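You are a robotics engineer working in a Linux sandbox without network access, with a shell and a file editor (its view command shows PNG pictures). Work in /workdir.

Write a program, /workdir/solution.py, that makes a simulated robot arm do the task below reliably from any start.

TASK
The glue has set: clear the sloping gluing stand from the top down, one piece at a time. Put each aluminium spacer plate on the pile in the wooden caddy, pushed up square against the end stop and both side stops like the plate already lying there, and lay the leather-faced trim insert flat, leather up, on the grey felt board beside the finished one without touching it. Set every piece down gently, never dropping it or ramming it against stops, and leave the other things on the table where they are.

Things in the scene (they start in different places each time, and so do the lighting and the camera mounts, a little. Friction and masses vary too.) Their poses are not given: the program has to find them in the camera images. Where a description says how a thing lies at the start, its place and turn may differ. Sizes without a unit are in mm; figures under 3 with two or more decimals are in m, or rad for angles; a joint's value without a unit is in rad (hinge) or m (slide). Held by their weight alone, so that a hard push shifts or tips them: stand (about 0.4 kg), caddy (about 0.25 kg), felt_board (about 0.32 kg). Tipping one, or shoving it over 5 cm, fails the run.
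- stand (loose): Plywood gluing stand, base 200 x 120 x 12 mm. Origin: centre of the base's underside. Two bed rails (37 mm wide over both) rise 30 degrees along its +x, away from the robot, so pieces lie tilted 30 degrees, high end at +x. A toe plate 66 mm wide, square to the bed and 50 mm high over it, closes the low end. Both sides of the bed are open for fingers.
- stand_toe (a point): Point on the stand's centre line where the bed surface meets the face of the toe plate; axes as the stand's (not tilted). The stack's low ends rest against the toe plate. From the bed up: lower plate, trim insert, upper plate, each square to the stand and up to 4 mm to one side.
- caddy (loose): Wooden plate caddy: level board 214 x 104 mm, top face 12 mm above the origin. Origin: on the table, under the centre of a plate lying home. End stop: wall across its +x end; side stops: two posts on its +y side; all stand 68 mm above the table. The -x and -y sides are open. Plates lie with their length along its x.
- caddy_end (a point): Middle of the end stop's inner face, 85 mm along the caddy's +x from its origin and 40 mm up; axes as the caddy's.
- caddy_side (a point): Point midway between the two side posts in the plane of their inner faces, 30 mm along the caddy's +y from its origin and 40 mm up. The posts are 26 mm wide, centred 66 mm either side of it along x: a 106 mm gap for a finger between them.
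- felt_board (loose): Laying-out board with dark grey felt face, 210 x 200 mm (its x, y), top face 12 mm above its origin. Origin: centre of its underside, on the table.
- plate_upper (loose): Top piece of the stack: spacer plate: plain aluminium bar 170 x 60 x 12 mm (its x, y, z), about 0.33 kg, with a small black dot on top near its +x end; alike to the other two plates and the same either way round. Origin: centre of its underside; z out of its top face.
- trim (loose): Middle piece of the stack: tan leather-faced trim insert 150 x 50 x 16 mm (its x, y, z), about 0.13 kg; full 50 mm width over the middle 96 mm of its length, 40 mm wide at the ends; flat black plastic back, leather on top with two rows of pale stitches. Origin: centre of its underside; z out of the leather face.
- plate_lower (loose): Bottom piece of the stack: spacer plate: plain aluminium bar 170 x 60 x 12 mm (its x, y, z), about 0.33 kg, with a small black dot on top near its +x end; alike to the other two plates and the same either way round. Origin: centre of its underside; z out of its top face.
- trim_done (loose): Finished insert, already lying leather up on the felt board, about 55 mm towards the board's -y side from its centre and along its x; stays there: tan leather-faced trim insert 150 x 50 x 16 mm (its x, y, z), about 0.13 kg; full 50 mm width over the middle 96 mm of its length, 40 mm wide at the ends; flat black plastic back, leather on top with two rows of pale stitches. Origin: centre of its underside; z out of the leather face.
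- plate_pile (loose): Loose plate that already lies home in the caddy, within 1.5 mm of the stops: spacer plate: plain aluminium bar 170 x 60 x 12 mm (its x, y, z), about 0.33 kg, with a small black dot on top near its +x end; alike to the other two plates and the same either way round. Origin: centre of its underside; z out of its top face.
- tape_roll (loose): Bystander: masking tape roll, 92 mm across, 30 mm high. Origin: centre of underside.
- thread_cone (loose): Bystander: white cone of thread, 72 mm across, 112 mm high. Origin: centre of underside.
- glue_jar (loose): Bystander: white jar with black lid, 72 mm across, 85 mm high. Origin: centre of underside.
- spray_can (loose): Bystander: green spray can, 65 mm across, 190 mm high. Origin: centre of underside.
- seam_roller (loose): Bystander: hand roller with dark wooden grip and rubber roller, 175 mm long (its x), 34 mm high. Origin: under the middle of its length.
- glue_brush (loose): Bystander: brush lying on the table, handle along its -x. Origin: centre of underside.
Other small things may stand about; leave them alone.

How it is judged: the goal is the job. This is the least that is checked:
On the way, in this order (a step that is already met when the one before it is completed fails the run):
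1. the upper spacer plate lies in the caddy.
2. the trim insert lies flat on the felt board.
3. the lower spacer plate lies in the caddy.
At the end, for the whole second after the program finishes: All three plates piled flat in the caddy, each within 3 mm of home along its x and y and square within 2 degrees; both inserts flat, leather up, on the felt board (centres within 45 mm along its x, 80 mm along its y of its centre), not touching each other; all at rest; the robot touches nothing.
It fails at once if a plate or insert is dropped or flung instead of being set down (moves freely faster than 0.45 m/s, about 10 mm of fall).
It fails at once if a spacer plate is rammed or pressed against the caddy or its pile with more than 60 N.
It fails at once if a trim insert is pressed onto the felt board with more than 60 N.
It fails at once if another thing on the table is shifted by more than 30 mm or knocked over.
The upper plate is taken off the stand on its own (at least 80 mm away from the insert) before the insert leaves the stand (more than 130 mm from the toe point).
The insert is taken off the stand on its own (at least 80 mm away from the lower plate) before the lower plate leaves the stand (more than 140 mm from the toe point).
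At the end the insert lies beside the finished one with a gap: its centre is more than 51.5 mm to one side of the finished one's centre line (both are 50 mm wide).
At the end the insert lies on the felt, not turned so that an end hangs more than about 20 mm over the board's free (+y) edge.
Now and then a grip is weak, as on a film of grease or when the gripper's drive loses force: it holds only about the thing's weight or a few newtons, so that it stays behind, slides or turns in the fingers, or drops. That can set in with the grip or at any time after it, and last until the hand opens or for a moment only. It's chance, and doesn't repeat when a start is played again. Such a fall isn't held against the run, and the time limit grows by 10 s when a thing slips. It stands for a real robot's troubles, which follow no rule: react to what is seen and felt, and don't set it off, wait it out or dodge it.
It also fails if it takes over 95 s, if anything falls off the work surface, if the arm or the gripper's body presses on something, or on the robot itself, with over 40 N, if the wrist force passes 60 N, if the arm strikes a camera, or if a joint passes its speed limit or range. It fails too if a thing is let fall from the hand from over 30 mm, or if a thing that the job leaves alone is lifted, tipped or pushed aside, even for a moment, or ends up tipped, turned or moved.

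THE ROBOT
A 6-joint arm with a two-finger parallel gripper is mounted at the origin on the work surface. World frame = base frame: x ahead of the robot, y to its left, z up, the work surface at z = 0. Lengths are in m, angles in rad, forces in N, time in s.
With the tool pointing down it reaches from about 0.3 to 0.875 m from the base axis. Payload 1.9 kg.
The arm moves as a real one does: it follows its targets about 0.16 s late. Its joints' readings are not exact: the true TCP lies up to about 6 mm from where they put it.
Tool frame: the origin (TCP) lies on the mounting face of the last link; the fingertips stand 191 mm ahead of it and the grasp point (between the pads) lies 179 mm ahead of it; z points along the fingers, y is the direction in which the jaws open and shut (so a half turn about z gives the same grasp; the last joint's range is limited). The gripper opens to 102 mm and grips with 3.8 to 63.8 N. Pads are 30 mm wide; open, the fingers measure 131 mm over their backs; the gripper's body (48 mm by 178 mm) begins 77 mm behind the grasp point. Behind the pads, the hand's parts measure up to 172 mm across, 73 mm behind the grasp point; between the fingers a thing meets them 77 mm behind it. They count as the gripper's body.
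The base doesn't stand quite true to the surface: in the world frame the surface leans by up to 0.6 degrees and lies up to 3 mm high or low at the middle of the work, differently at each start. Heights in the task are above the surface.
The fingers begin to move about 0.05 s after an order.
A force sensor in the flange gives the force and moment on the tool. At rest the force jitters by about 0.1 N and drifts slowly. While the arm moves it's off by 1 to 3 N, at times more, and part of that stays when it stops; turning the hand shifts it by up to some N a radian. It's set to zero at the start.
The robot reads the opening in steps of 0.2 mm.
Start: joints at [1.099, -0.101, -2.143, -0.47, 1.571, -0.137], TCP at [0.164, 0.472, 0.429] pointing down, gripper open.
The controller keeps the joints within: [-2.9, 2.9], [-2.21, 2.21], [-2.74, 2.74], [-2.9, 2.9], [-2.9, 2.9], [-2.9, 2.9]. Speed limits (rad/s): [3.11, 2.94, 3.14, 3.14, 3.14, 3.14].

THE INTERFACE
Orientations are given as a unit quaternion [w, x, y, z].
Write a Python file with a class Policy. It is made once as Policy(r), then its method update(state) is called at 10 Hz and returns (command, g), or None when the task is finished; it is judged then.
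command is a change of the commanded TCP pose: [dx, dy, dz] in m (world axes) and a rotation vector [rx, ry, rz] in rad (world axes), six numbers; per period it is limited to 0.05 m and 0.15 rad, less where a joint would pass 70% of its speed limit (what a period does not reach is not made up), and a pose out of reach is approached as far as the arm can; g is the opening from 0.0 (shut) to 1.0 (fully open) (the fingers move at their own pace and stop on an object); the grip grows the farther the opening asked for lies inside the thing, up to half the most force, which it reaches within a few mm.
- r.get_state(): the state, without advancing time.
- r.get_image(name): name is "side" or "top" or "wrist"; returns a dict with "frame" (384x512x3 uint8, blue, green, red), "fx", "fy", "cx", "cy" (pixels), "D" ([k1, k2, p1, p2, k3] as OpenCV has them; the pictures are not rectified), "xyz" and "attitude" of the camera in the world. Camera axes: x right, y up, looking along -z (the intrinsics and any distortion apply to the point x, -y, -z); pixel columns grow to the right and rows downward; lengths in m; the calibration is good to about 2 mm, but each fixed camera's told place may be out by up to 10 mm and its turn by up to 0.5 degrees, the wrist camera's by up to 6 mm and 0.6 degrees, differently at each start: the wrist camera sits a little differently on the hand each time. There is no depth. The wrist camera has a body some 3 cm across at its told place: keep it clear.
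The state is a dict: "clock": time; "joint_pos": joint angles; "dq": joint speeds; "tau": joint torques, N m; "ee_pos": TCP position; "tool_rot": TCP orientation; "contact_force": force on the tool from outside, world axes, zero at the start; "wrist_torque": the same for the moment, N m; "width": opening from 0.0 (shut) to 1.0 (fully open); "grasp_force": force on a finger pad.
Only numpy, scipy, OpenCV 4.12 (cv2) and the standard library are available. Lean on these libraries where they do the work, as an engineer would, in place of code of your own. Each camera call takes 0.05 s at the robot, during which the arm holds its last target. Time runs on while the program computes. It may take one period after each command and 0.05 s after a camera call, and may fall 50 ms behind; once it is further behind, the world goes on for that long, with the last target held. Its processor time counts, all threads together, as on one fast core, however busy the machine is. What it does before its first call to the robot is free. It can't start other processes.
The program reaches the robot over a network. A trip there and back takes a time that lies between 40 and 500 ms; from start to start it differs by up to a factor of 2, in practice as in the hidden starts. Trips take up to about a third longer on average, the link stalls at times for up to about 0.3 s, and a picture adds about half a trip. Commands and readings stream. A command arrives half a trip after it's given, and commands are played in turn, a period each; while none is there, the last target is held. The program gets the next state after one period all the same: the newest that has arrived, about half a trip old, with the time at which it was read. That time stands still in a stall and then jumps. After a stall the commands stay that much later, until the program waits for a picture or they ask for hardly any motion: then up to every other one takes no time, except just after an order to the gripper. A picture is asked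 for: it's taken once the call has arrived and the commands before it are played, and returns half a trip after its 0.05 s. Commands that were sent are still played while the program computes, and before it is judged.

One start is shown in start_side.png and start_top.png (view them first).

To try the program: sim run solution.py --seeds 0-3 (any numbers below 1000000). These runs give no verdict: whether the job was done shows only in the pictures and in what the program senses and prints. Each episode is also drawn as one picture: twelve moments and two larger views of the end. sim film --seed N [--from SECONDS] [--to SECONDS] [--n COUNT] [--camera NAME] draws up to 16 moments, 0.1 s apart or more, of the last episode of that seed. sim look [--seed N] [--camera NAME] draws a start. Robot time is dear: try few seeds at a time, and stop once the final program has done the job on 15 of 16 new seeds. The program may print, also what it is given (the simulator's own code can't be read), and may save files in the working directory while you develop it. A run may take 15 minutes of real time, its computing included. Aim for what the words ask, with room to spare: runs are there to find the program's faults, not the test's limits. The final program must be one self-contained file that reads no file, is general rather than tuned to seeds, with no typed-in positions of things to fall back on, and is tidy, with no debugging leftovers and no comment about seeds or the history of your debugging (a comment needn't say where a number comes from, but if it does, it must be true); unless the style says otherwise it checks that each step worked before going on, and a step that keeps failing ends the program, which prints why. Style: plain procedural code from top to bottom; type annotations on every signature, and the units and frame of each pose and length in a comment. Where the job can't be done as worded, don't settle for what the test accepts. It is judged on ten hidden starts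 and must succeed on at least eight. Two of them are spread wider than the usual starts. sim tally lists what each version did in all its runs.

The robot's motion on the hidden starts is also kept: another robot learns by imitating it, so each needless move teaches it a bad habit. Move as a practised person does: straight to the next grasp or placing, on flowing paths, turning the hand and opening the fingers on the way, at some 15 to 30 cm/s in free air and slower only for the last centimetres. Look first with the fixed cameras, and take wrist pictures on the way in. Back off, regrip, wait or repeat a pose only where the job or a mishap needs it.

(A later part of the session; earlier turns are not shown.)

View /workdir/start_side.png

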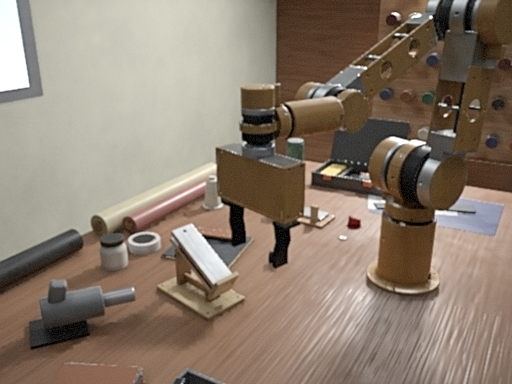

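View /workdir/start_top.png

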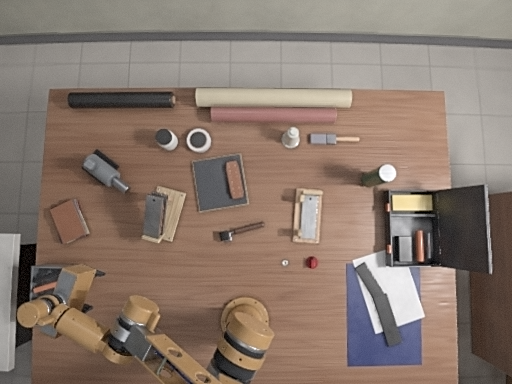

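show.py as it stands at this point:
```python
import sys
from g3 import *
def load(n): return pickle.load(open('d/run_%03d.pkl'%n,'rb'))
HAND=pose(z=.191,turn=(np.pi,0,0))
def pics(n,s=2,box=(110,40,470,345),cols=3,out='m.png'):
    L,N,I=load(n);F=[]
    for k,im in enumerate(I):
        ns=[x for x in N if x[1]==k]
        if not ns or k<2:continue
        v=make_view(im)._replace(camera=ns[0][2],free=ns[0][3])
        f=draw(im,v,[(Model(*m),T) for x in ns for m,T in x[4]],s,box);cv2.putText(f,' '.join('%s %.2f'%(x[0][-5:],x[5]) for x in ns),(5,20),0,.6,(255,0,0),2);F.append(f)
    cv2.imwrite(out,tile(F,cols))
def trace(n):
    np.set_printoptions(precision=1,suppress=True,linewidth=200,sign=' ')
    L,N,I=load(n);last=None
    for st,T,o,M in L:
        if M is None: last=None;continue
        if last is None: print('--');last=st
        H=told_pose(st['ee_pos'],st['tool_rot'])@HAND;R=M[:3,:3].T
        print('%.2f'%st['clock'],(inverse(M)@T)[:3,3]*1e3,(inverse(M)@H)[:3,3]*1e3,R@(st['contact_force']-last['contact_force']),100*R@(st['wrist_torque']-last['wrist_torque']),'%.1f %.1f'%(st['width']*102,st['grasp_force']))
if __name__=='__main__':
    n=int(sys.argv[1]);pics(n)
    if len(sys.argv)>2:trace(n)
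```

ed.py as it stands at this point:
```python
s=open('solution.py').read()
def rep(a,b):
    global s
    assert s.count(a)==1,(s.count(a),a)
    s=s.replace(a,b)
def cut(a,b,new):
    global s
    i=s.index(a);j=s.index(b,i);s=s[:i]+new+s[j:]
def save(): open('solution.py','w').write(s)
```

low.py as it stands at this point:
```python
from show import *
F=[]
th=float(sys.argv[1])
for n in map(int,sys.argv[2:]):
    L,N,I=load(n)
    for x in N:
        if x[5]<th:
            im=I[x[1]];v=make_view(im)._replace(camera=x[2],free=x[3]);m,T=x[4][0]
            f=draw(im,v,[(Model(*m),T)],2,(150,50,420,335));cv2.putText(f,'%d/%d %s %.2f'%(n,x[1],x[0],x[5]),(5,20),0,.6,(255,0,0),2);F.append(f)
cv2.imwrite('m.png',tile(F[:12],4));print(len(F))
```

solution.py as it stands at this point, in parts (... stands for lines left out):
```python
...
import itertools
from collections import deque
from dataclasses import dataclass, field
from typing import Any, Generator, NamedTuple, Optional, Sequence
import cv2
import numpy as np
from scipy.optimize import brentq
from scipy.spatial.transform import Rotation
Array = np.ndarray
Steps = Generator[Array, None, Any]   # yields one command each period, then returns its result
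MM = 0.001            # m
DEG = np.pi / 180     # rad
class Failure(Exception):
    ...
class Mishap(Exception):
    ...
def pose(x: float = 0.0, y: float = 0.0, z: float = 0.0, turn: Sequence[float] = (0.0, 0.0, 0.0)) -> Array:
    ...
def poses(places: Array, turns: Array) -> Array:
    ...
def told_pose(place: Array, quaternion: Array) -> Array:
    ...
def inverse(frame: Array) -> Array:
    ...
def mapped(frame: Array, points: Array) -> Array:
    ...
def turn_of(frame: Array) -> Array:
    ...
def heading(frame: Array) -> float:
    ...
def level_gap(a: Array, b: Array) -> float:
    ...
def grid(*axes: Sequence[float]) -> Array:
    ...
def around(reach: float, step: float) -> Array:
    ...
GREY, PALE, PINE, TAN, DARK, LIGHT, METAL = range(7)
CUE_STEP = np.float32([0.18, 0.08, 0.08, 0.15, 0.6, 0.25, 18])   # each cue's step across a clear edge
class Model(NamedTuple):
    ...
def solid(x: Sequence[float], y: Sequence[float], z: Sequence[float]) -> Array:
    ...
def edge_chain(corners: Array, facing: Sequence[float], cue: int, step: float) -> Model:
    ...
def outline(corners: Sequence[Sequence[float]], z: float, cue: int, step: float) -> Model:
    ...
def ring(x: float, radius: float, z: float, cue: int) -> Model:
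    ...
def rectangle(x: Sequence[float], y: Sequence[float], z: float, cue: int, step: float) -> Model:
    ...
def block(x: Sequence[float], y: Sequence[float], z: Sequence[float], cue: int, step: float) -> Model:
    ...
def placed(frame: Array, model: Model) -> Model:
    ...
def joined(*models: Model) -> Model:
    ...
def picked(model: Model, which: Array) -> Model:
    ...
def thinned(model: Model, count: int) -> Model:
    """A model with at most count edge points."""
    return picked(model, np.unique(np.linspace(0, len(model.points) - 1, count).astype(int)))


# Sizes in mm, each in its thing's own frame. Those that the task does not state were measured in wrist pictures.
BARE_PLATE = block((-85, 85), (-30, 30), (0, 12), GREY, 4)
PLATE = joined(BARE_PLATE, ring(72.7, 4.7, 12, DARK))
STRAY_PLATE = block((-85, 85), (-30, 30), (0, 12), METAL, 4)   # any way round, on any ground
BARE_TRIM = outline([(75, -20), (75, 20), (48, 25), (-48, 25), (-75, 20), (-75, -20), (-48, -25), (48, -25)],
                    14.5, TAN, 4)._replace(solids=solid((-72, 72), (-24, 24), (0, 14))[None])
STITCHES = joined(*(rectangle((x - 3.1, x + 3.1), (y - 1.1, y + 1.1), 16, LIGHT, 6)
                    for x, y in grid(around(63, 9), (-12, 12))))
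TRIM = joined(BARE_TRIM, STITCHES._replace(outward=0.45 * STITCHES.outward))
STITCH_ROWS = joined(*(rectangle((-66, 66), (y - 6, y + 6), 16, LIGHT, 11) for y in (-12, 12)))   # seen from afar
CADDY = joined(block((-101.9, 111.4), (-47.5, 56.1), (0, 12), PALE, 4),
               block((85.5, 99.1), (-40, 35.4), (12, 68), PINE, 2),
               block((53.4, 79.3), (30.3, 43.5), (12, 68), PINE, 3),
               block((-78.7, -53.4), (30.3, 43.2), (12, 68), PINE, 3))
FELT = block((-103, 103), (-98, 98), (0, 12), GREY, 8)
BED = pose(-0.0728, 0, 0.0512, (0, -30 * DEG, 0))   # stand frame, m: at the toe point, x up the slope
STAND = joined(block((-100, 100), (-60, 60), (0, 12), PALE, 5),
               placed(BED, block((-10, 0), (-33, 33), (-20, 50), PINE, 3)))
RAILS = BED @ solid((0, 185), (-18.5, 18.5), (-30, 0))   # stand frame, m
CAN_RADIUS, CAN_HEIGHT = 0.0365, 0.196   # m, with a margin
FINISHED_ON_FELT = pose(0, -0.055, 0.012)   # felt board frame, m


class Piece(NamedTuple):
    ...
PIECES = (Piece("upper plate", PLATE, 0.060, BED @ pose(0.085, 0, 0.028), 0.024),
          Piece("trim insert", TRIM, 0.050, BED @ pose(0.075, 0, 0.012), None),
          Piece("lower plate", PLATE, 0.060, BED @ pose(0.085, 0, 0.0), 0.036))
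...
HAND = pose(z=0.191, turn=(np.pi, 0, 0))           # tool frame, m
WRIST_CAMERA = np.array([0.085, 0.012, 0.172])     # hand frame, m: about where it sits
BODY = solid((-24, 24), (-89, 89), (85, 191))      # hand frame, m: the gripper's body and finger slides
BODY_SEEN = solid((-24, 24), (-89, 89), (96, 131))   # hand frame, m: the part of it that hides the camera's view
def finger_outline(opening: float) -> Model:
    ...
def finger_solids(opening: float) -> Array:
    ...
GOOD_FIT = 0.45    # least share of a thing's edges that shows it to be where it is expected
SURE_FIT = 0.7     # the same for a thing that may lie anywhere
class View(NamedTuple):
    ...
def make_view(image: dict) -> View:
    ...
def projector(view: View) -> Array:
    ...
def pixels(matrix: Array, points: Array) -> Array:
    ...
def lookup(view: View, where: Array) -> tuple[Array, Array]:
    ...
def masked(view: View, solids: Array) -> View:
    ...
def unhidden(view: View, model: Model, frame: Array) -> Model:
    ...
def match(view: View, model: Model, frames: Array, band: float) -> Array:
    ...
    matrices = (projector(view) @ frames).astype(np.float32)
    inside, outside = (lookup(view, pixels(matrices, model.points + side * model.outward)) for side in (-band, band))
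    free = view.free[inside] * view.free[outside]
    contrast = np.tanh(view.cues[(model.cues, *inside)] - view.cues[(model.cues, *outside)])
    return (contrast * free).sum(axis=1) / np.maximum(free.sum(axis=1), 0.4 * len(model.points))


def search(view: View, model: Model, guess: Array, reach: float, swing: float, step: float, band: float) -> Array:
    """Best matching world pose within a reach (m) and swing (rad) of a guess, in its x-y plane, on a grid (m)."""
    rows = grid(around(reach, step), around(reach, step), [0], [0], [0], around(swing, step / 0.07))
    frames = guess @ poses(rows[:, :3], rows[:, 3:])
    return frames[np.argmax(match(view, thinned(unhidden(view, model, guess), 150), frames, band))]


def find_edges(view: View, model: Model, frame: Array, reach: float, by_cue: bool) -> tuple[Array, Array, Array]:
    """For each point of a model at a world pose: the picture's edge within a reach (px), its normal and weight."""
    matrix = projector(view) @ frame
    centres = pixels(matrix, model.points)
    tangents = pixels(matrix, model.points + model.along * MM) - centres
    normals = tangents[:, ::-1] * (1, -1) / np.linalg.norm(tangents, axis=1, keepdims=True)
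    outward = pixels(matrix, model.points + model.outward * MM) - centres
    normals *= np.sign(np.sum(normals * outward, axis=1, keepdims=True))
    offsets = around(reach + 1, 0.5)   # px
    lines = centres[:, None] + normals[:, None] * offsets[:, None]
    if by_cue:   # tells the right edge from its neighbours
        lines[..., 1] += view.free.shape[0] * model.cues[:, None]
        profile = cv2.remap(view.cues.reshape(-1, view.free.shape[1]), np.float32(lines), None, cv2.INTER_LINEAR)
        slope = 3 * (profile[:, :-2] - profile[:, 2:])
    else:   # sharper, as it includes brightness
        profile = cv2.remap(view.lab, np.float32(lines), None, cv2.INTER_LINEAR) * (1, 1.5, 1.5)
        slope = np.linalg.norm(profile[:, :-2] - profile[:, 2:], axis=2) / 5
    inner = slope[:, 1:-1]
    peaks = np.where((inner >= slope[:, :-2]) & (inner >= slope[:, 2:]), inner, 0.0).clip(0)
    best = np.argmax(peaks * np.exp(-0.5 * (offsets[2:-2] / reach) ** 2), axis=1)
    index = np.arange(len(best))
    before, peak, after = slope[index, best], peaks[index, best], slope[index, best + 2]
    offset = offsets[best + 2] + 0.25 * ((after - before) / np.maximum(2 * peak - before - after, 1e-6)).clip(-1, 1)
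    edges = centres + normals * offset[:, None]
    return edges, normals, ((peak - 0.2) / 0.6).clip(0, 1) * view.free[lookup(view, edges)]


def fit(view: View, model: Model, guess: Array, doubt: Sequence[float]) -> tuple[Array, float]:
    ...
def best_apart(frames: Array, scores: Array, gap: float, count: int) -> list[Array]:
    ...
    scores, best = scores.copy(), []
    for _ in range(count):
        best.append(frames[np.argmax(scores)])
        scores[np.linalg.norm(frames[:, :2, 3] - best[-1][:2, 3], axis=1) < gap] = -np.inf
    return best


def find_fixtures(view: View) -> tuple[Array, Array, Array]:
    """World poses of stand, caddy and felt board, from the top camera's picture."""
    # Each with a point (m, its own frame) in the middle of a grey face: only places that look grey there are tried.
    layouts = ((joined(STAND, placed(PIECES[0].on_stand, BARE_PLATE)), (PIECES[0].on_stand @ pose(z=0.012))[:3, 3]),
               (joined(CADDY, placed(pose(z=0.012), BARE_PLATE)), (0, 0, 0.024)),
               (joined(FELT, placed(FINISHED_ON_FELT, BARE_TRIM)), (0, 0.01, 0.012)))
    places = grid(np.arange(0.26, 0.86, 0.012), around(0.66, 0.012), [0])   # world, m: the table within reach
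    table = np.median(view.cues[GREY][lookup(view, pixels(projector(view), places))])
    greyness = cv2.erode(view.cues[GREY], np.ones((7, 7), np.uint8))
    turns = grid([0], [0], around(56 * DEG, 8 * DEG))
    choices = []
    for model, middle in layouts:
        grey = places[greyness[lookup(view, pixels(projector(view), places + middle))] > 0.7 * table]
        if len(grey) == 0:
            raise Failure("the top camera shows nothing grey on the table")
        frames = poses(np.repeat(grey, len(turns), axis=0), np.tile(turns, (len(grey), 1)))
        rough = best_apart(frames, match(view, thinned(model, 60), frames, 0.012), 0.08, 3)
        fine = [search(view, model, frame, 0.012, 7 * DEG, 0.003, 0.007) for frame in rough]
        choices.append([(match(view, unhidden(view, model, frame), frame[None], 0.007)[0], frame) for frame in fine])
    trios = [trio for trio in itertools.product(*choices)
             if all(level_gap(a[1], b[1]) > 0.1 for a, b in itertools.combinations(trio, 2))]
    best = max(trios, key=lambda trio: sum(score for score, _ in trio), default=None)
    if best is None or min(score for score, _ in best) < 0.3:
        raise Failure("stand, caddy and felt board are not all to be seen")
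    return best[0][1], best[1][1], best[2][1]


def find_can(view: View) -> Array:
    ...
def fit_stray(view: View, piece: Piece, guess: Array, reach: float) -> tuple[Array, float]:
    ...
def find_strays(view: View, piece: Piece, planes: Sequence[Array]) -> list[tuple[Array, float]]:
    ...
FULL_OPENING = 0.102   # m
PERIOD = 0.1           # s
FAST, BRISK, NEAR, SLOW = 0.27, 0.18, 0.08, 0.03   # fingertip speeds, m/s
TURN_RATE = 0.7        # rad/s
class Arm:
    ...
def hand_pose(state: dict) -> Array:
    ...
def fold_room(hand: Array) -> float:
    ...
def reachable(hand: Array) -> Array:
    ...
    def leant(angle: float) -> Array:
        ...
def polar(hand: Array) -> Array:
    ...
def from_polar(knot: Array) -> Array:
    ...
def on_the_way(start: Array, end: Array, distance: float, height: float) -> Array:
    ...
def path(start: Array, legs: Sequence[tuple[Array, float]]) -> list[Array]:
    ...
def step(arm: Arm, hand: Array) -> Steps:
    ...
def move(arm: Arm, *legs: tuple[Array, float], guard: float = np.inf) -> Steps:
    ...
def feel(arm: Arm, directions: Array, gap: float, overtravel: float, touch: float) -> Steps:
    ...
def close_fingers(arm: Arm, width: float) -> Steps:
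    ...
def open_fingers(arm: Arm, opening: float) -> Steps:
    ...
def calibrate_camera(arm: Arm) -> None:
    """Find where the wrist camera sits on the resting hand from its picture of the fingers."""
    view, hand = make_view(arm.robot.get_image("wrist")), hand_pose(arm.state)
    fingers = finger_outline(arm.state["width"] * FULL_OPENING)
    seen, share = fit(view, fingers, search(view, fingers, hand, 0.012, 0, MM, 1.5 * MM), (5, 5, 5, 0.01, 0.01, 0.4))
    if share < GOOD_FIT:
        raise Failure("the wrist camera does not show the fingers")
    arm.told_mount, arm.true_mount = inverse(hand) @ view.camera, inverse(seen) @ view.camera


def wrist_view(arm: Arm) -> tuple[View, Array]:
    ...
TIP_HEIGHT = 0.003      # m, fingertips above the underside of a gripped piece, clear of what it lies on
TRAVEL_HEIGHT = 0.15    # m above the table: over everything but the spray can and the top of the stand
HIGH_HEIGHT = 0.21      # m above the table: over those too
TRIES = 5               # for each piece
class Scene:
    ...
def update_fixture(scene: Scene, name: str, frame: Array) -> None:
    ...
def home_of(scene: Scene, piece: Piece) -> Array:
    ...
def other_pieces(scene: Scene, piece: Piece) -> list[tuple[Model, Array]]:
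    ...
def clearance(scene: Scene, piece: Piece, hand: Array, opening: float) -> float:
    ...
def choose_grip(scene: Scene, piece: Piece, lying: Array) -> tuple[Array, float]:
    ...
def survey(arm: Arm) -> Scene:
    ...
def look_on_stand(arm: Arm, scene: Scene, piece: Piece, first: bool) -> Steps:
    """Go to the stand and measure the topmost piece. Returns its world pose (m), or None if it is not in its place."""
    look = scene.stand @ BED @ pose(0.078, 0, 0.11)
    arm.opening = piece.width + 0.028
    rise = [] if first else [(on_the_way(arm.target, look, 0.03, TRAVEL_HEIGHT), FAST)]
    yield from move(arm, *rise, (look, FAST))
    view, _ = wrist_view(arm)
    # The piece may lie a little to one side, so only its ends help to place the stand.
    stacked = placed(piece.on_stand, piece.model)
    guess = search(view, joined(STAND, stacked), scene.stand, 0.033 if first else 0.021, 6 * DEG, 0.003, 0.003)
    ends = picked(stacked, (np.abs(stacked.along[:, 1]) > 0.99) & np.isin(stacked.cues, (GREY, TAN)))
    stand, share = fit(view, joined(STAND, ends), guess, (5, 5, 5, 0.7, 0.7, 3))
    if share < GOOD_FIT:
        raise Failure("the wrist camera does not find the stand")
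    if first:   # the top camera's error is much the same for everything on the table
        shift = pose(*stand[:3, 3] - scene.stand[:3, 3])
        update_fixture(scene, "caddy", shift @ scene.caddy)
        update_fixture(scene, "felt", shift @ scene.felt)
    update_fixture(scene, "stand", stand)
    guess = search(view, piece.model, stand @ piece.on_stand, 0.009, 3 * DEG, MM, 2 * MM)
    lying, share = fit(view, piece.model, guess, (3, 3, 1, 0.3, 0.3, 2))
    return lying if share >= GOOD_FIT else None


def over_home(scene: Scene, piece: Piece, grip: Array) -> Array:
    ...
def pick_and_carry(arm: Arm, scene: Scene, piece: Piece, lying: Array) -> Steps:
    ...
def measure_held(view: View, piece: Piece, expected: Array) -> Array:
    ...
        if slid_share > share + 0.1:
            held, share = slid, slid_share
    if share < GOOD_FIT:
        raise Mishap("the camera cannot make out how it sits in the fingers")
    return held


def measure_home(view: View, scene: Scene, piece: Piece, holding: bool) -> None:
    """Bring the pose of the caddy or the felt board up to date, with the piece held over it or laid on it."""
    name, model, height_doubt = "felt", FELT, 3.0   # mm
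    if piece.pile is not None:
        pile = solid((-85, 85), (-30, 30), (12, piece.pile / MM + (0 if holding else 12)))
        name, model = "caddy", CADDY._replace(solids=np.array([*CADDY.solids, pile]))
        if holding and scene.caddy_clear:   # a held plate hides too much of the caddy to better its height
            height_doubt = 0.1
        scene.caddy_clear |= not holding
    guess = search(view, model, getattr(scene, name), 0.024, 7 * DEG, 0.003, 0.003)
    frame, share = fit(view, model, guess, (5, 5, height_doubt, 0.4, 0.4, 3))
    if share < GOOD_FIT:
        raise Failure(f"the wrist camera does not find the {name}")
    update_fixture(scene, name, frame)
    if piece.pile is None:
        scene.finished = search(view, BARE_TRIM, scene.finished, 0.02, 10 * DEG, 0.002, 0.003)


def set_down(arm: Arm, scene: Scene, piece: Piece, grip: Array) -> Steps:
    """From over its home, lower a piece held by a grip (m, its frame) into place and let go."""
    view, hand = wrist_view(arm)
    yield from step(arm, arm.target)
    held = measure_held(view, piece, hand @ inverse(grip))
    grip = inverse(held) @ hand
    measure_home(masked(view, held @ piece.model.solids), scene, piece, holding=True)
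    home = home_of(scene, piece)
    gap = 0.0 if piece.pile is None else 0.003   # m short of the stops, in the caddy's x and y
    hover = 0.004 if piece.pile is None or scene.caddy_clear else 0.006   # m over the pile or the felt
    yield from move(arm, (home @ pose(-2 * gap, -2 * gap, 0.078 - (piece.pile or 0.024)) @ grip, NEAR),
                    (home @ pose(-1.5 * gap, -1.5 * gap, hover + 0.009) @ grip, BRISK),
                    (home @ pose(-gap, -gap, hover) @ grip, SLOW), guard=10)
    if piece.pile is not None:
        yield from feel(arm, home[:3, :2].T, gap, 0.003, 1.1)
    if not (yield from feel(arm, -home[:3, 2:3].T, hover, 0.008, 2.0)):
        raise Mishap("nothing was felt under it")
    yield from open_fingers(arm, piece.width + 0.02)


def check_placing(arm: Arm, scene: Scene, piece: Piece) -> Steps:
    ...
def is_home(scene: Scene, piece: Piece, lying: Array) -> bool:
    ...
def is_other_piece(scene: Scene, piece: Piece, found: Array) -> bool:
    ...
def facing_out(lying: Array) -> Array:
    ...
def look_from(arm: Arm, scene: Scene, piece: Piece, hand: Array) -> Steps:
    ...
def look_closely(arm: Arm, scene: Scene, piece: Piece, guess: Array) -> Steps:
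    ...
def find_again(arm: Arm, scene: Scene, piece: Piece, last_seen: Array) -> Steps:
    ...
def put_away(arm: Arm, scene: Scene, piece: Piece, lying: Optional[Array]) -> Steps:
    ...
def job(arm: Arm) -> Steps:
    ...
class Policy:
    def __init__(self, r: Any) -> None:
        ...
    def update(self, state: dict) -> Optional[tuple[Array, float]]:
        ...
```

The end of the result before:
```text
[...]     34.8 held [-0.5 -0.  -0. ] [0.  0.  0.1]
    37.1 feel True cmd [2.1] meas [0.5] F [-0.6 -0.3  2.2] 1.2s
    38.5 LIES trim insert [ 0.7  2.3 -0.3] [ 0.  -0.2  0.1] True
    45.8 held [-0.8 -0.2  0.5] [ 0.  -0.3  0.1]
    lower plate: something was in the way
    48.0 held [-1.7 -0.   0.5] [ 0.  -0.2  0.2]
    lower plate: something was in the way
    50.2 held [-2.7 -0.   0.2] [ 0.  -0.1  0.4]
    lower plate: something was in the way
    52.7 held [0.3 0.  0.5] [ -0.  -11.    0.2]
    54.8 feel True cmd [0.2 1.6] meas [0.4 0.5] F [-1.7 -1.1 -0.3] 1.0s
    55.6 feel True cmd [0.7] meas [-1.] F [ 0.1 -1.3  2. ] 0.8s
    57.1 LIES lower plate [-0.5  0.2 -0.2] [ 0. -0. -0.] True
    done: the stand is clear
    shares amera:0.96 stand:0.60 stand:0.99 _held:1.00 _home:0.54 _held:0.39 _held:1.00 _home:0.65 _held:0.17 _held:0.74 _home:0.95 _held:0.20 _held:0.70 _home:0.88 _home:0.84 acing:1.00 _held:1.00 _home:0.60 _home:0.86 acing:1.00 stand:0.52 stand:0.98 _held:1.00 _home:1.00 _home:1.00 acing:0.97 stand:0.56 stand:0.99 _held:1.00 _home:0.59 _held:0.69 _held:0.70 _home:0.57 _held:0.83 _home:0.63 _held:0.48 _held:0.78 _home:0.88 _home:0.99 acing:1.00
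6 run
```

```bash
cd /workdir; sed -i 's/f=draw(im,v,\[(Model(\*m),T)\],2,(150,50,420,335))/f=draw(im,v._replace(free=v.free*0+1),[(Model(*m),T)],2,(150,30,420,315))/; s/if x\[5\]<th:/if x[5]<th and "held" not in x[0]:/' low.py; python3 low.py .62 16 19 20 21
```

View /workdir/m.png

```text
11
```

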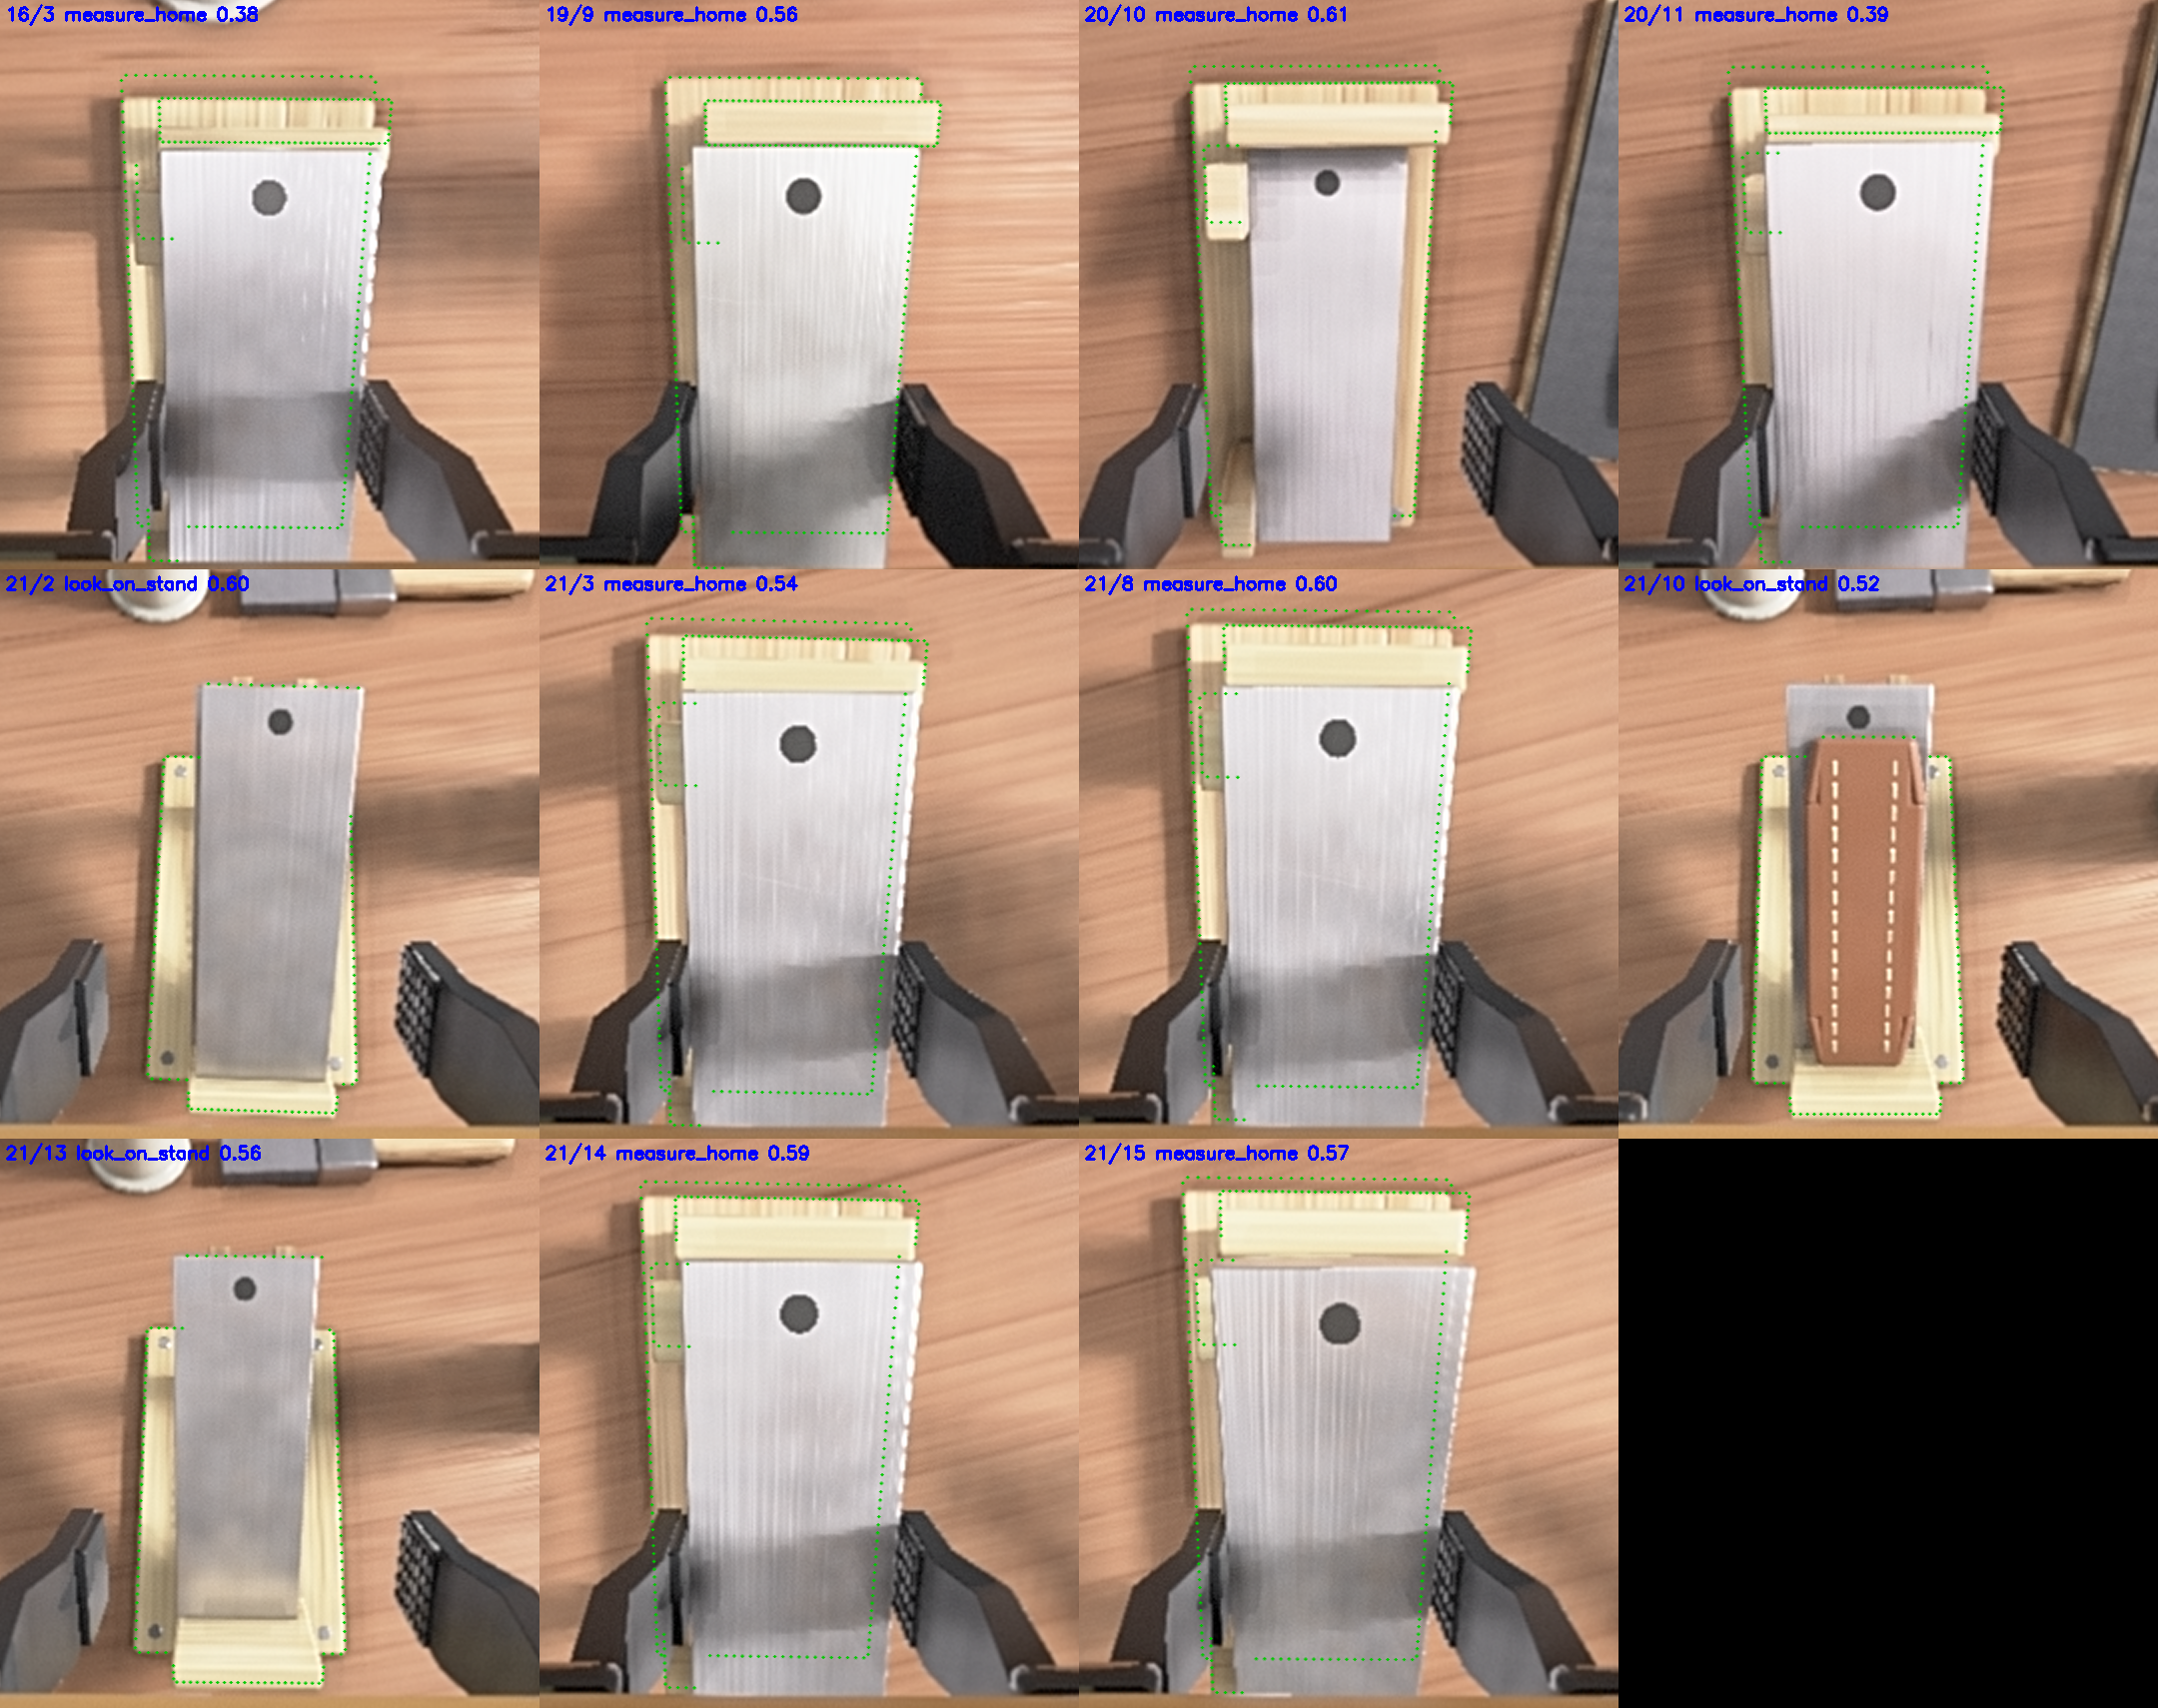

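```bash
cd /workdir; cat > b4.py <<'E'
from show import *
np.set_printoptions(precision=2)
V=[]
for n in (2,3,4,5,6,9,12,13,14,15,17,18,19,20,21):
    Lg,N,I2=load(n);X=[x for x in N if x[0]=='look_on_stand']
    for a,b,P in zip(X[::2],X[1::2],PIECES):
        v=make_view(I2[a[1]])._replace(camera=a[2],free=a[3]);T=a[4][0][1];y=(inverse(T@P.on_stand)@b[4][0][1])[1,3];V.append([v,T,P,y])
p=np.array([-100,100,-60,60, -10,0,-33,33.]);bed=np.array([-72.8,51.2])
from scipy.optimize import least_squares
def build(p,bed,P,y):
    B=pose(bed[0]*MM,0,bed[1]*MM,(0,-30*DEG,0))
    return joined(block(p[:2],p[2:4],(0,12),PALE,5),placed(B,block(p[4:6],p[6:8],(-20,50),PINE,3)),placed(B@inverse(BED)@P.on_stand@pose(0,y),P.model))
for it in range(4):
    rows=[];rhs=[];ts=[];qs=[]
    for w in V:
        v,T,P,y=w;M=build(p,bed,P,y);T,q=fit(v,M,pose(*T[:3,3],(0,0,heading(T))),(5,5,5,.6,.6,3));w[1]=T;ts.append(turn_of(T)[:2]/DEG);qs.append(q)
        idx=unhidden(v,M._replace(along=np.arange(len(M.points))[:,None]),T).along[:,0];s=picked(M,idx)
        e,n,wt=find_edges(v,s,T,2.5,False);c=pixels(projector(v)@T,s.points);g=np.sum((e-c)*n,1);wt=wt/np.hypot(.5,g)
        J=[]
        for k in range(6):
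            d=np.eye(6)[k]*1e-4;J.append(np.sum((pixels(projector(v)@T@pose(*d[:3],d[3:]),s.points)-c)*n,1)/1e-4*[MM,DEG][k>2])
        G=[]
        for k in (0,1,2,3,4,6,7,8,9):
            d=np.eye(10)[k]*.001;G.append(np.sum((pixels(projector(v)@T,build(p+d[:8],bed+d[8:],P,y).points[idx])-c)*n,1)/.001)
        J=np.r_[np.array(J).T*wt[:,None]*.35,np.eye(6)[3:5]/.5];G=np.r_[np.array(G).T*wt[:,None]*.35,np.zeros((2,9))];r=np.r_[g*wt*.35,-turn_of(T)[:2]/DEG/.5]
        Pj=np.eye(len(J))-J@np.linalg.pinv(J);rows.append(Pj@G);rhs.append(Pj@r)
    A=np.r_[np.vstack(rows),np.diag([8,8,8,8,1,1,1,1,1])];d=np.linalg.lstsq(A,np.r_[np.concatenate(rhs),np.zeros(9)])[0]
    p[[0,1,2,3,4,6,7]]+=d[:7];bed+=d[7:];print(p,bed,np.mean(ts,0),np.std(ts,0),np.mean(qs),np.min(qs))
E
python3 b4.py
```

```text
[-99.96  99.97 -60.03  60.07 -10.72   0.   -32.98  32.67] [-73.38  51.48] [ 0.1  -0.06] [0.29 0.29] 0.9336886657009752 0.603448275862069
[-99.93  99.94 -60.06  60.12 -10.94   0.   -32.92  32.44] [-73.73  51.71] [ 0.07 -0.09] [0.29 0.29] 0.9659404933581606 0.8333333333333334
[-99.91  99.93 -60.09  60.14 -11.02   0.   -32.9   32.3 ] [-73.84  51.85] [ 0.06 -0.02] [0.29 0.3 ] 0.9675689710136878 0.8333333333333334
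[-99.91  99.92 -60.11  60.15 -11.05   0.   -32.9   32.23] [-73.86  51.94] [0.06 0.01] [0.29 0.3 ] 0.968464590755251 0.8333333333333334
```

```bash
cd /workdir; python3 - <<'E'
from ed import *
rep("pose(-0.0728, 0, 0.0512,","pose(-0.0739, 0, 0.0519,")
rep("block((-10, 0), (-33, 33), (-20, 50), PINE, 3)","block((-11, 0), (-33, 33), (-20, 50), PINE, 4)")
rep("(0, 12), PALE, 4),\n               block((85.5, 99.1), (-40, 35.4), (12, 68), PINE, 2),","(0, 12), PALE, 2.5),\n               block((85.5, 99.1), (-40, 35.4), (12, 68), PINE, 3.5),")
rep("CADDY = joined","# The caddy's board always stands out from the table, its stops not always from the board: it gets more of the points.\nCADDY = joined")
cut("def search(","def find_edges",'''def scan(view: View, model: Model, guess: Array, reach: float, swing: float, step: float,
         band: float) -> tuple[Array, Array]:
    """World poses on a grid (m) within a reach (m) and swing (rad) of a guess, in its x-y plane, and their matches."""
    rows = grid(around(reach, step), around(reach, step), [0], [0], [0], around(swing, step / 0.07))
    frames = guess @ poses(rows[:, :3], rows[:, 3:])
    return frames, match(view, thinned(unhidden(view, model, guess), 180), frames, band)


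def search(view: View, model: Model, guess: Array, reach: float, swing: float, step: float, band: float) -> Array:
    """The best matching world pose (m) of a scan."""
    frames, scores = scan(view, model, guess, reach, swing, step, band)
    return frames[np.argmax(scores)]


''')
rep("def find_fixtures(",'''def locate(view: View, sought: Model, fitted: Model, guess: Array, reach: float,
           doubt: Sequence[float]) -> tuple[Array, float]:
    """World pose of a fixture within a reach (m) of a guess, and the share of its edges found. Its parallel edges
    can be mistaken for each other, so the few best places of one model are each tried with another."""
    places = best_apart(*scan(view, sought, guess, reach, 6 * DEG, 0.003, 0.003), 0.005, 3)
    fits = [fit(view, fitted, place, doubt) for place in places]
    return max(fits, key=lambda result: result[1] + match(view, unhidden(view, sought, result[0]), result[0][None], 0.002)[0])


def find_fixtures(''')
cut("    guess = search(view, joined(STAND, stacked)","    if share < GOOD_FIT:\n        raise Failure(\"the wrist camera does not find the stand",'''    ends = picked(stacked, (np.abs(stacked.along[:, 1]) > 0.99) & np.isin(stacked.cues, (GREY, TAN)))
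    stand, share = locate(view, joined(STAND, stacked), joined(STAND, ends), scene.stand, 0.033 if first else 0.021,
                          (5, 5, 5, 0.5, 0.5, 3))
''')
cut("    guess = search(view, model, getattr","    if share < GOOD_FIT:\n        raise Failure(f\"the wrist camera does not find the {name}","    frame, share = locate(view, model, model, getattr(scene, name), 0.024, (5, 5, height_doubt, 0.4, 0.4, 3))\n")
rep('"felt", FELT, 3.0 ','"felt", FELT, 5.0 ')
save()
E
cat > reg.py <<'E'
from show import *
import time
from multiprocessing import Pool
np.set_printoptions(precision=1)
def one(n):
  rng=np.random.default_rng(n);out=[]
  try:L,N,I=load(n)
  except Exception:return out
  seen=set();k=0
  for x in N:
    if x[0] not in('measured','measure_home','look_on_stand','locate','<listcomp>') or x[1] in seen:continue
    seen.add(x[1]);m,T=x[4][0];m=Model(*m);v=make_view(I[x[1]])._replace(camera=x[2],free=x[3])
    if (m.cues==PINE).sum()==0:kind='felt';A=B=FELT
    elif abs(m.along[m.cues==PINE][:,2]).max()>.1:
        kind='stand';P=PIECES[min(k,2)];k+=1;st=placed(P.on_stand,P.model);A=joined(STAND,st);B=joined(STAND,picked(st,(np.abs(st.along[:,1])>.99)&np.isin(st.cues,(GREY,TAN))))
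    else:kind='caddy';A=B=CADDY._replace(solids=m.solids)
    R=[];t=time.time()
    for j in range(5):
        g=pose(*(T[:3,3]+rng.uniform(-1,1,3)*[.014,.014,.005]),(0,0,heading(T)+rng.uniform(-4,4)*DEG));R.append(locate(v,A,B,g,.024,(5,5,5,.4,.4,3)))
    E=np.array([r[0][:3,3] for r in R])*1e3;q=[r[1] for r in R];sp=np.abs(E-np.median(E,0)).max(0);yaw=np.ptp([heading(r[0]) for r in R])/DEG
    w=int(np.argmax(np.abs(E-np.median(E,0))[:,:2].max(1)));out.append((n,x[1],kind,min(q),sp,yaw,np.median(E,0)-T[:3,3]*1e3,(time.time()-t)/5,draw(I[x[1]],v._replace(free=v.free*0+1),[(B,R[w][0])],2,(150,30,420,315))))
  return out
if __name__=='__main__':
  cv2.setNumThreads(1)
  R=sum(Pool(4).map(one,list(map(int,sys.argv[1:]))),[]);F=[]
  for r in R:
    if r[3]<.62 or r[4][:2].max()>1 or r[4][2]>2.5 or r[5]>.7 or abs(r[6][:2]).max()>2:print(r[:3],round(r[3],2),r[4],round(r[5],1),'vs logged',r[6]);f=r[8];cv2.putText(f,'%d/%d'%r[:2],(5,20),0,.6,(255,0,0),2);F.append(f)
  print(len(R),np.mean([r[7] for r in R]));cv2.imwrite('m.png',tile(F[:12],4))
E
OMP_NUM_THREADS=1 python3 reg.py 2 3 4 5 6 9 12 13 14 15 16 17 18 19 20 21
```

View /workdir/m.png

```text
(5, 5, 'stand') 0.9 [1.6 0.3 2.4] 0.1 vs logged [ 1.4 -0.2 -2.2]
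(5, 6, 'felt') 1.0 [0. 0. 0.] 0.0 vs logged [ 2.4 -0.  -0.1]
(6, 3, 'caddy') 0.93 [0.6 0.5 3.2] 0.1 vs logged [-0.5 -0.2  1.6]
(9, 7, 'felt') 1.0 [0. 0. 0.] 0.0 vs logged [2.9 0.5 0.1]
(13, 9, 'caddy') 0.96 [1.2 0.5 2.5] 0.0 vs logged [-0.2  0.1 -0.3]
(15, 7, 'felt') 0.92 [2.9 0.2 0.2] 0.0 vs logged [-2.9 -0.2  0.2]
(16, 3, 'caddy') 0.78 [0.1 0.1 0.8] 0.1 vs logged [-8.7  0.2  1.1]
(17, 2, 'stand') 0.98 [0.  0.  0.1] 0.0 vs logged [ 2.1 -0.4  0.4]
(19, 6, 'felt') 1.0 [0.5 1.4 2.8] 0.0 vs logged [-0.  -0.   0.1]
(19, 7, 'felt') 1.0 [0.4 1.3 2.5] 0.0 vs logged [-0.  -0.   0.1]
(20, 10, 'caddy') 0.99 [0.  0.  0.1] 0.0 vs logged [-6.6  0.9 -0.3]
(20, 11, 'caddy') 0.95 [0.  0.  0.4] 0.0 vs logged [-7.7  1.2 -0.7]
(21, 3, 'caddy') 0.91 [0.  0.  0.1] 0.0 vs logged [-6.   1.3  0.8]
(21, 4, 'caddy') 0.92 [0.1 0.  0.4] 0.0 vs logged [-5.4  1.1  0.5]
(21, 8, 'caddy') 0.92 [0.1 0.1 0.7] 0.1 vs logged [-5.1  1.5 -1.4]
(21, 14, 'caddy') 0.91 [0.1 0.  0.6] 0.1 vs logged [-5.   1.5 -0.2]
(21, 15, 'caddy') 1.0 [0.1 0.1 0.6] 0.1 vs logged [-4.5  1.5 -0.7]
(21, 16, 'caddy') 0.94 [0.1 0.1 0.4] 0.1 vs logged [-4.4  1.3 -0.2]
146 0.03442825258594669
```

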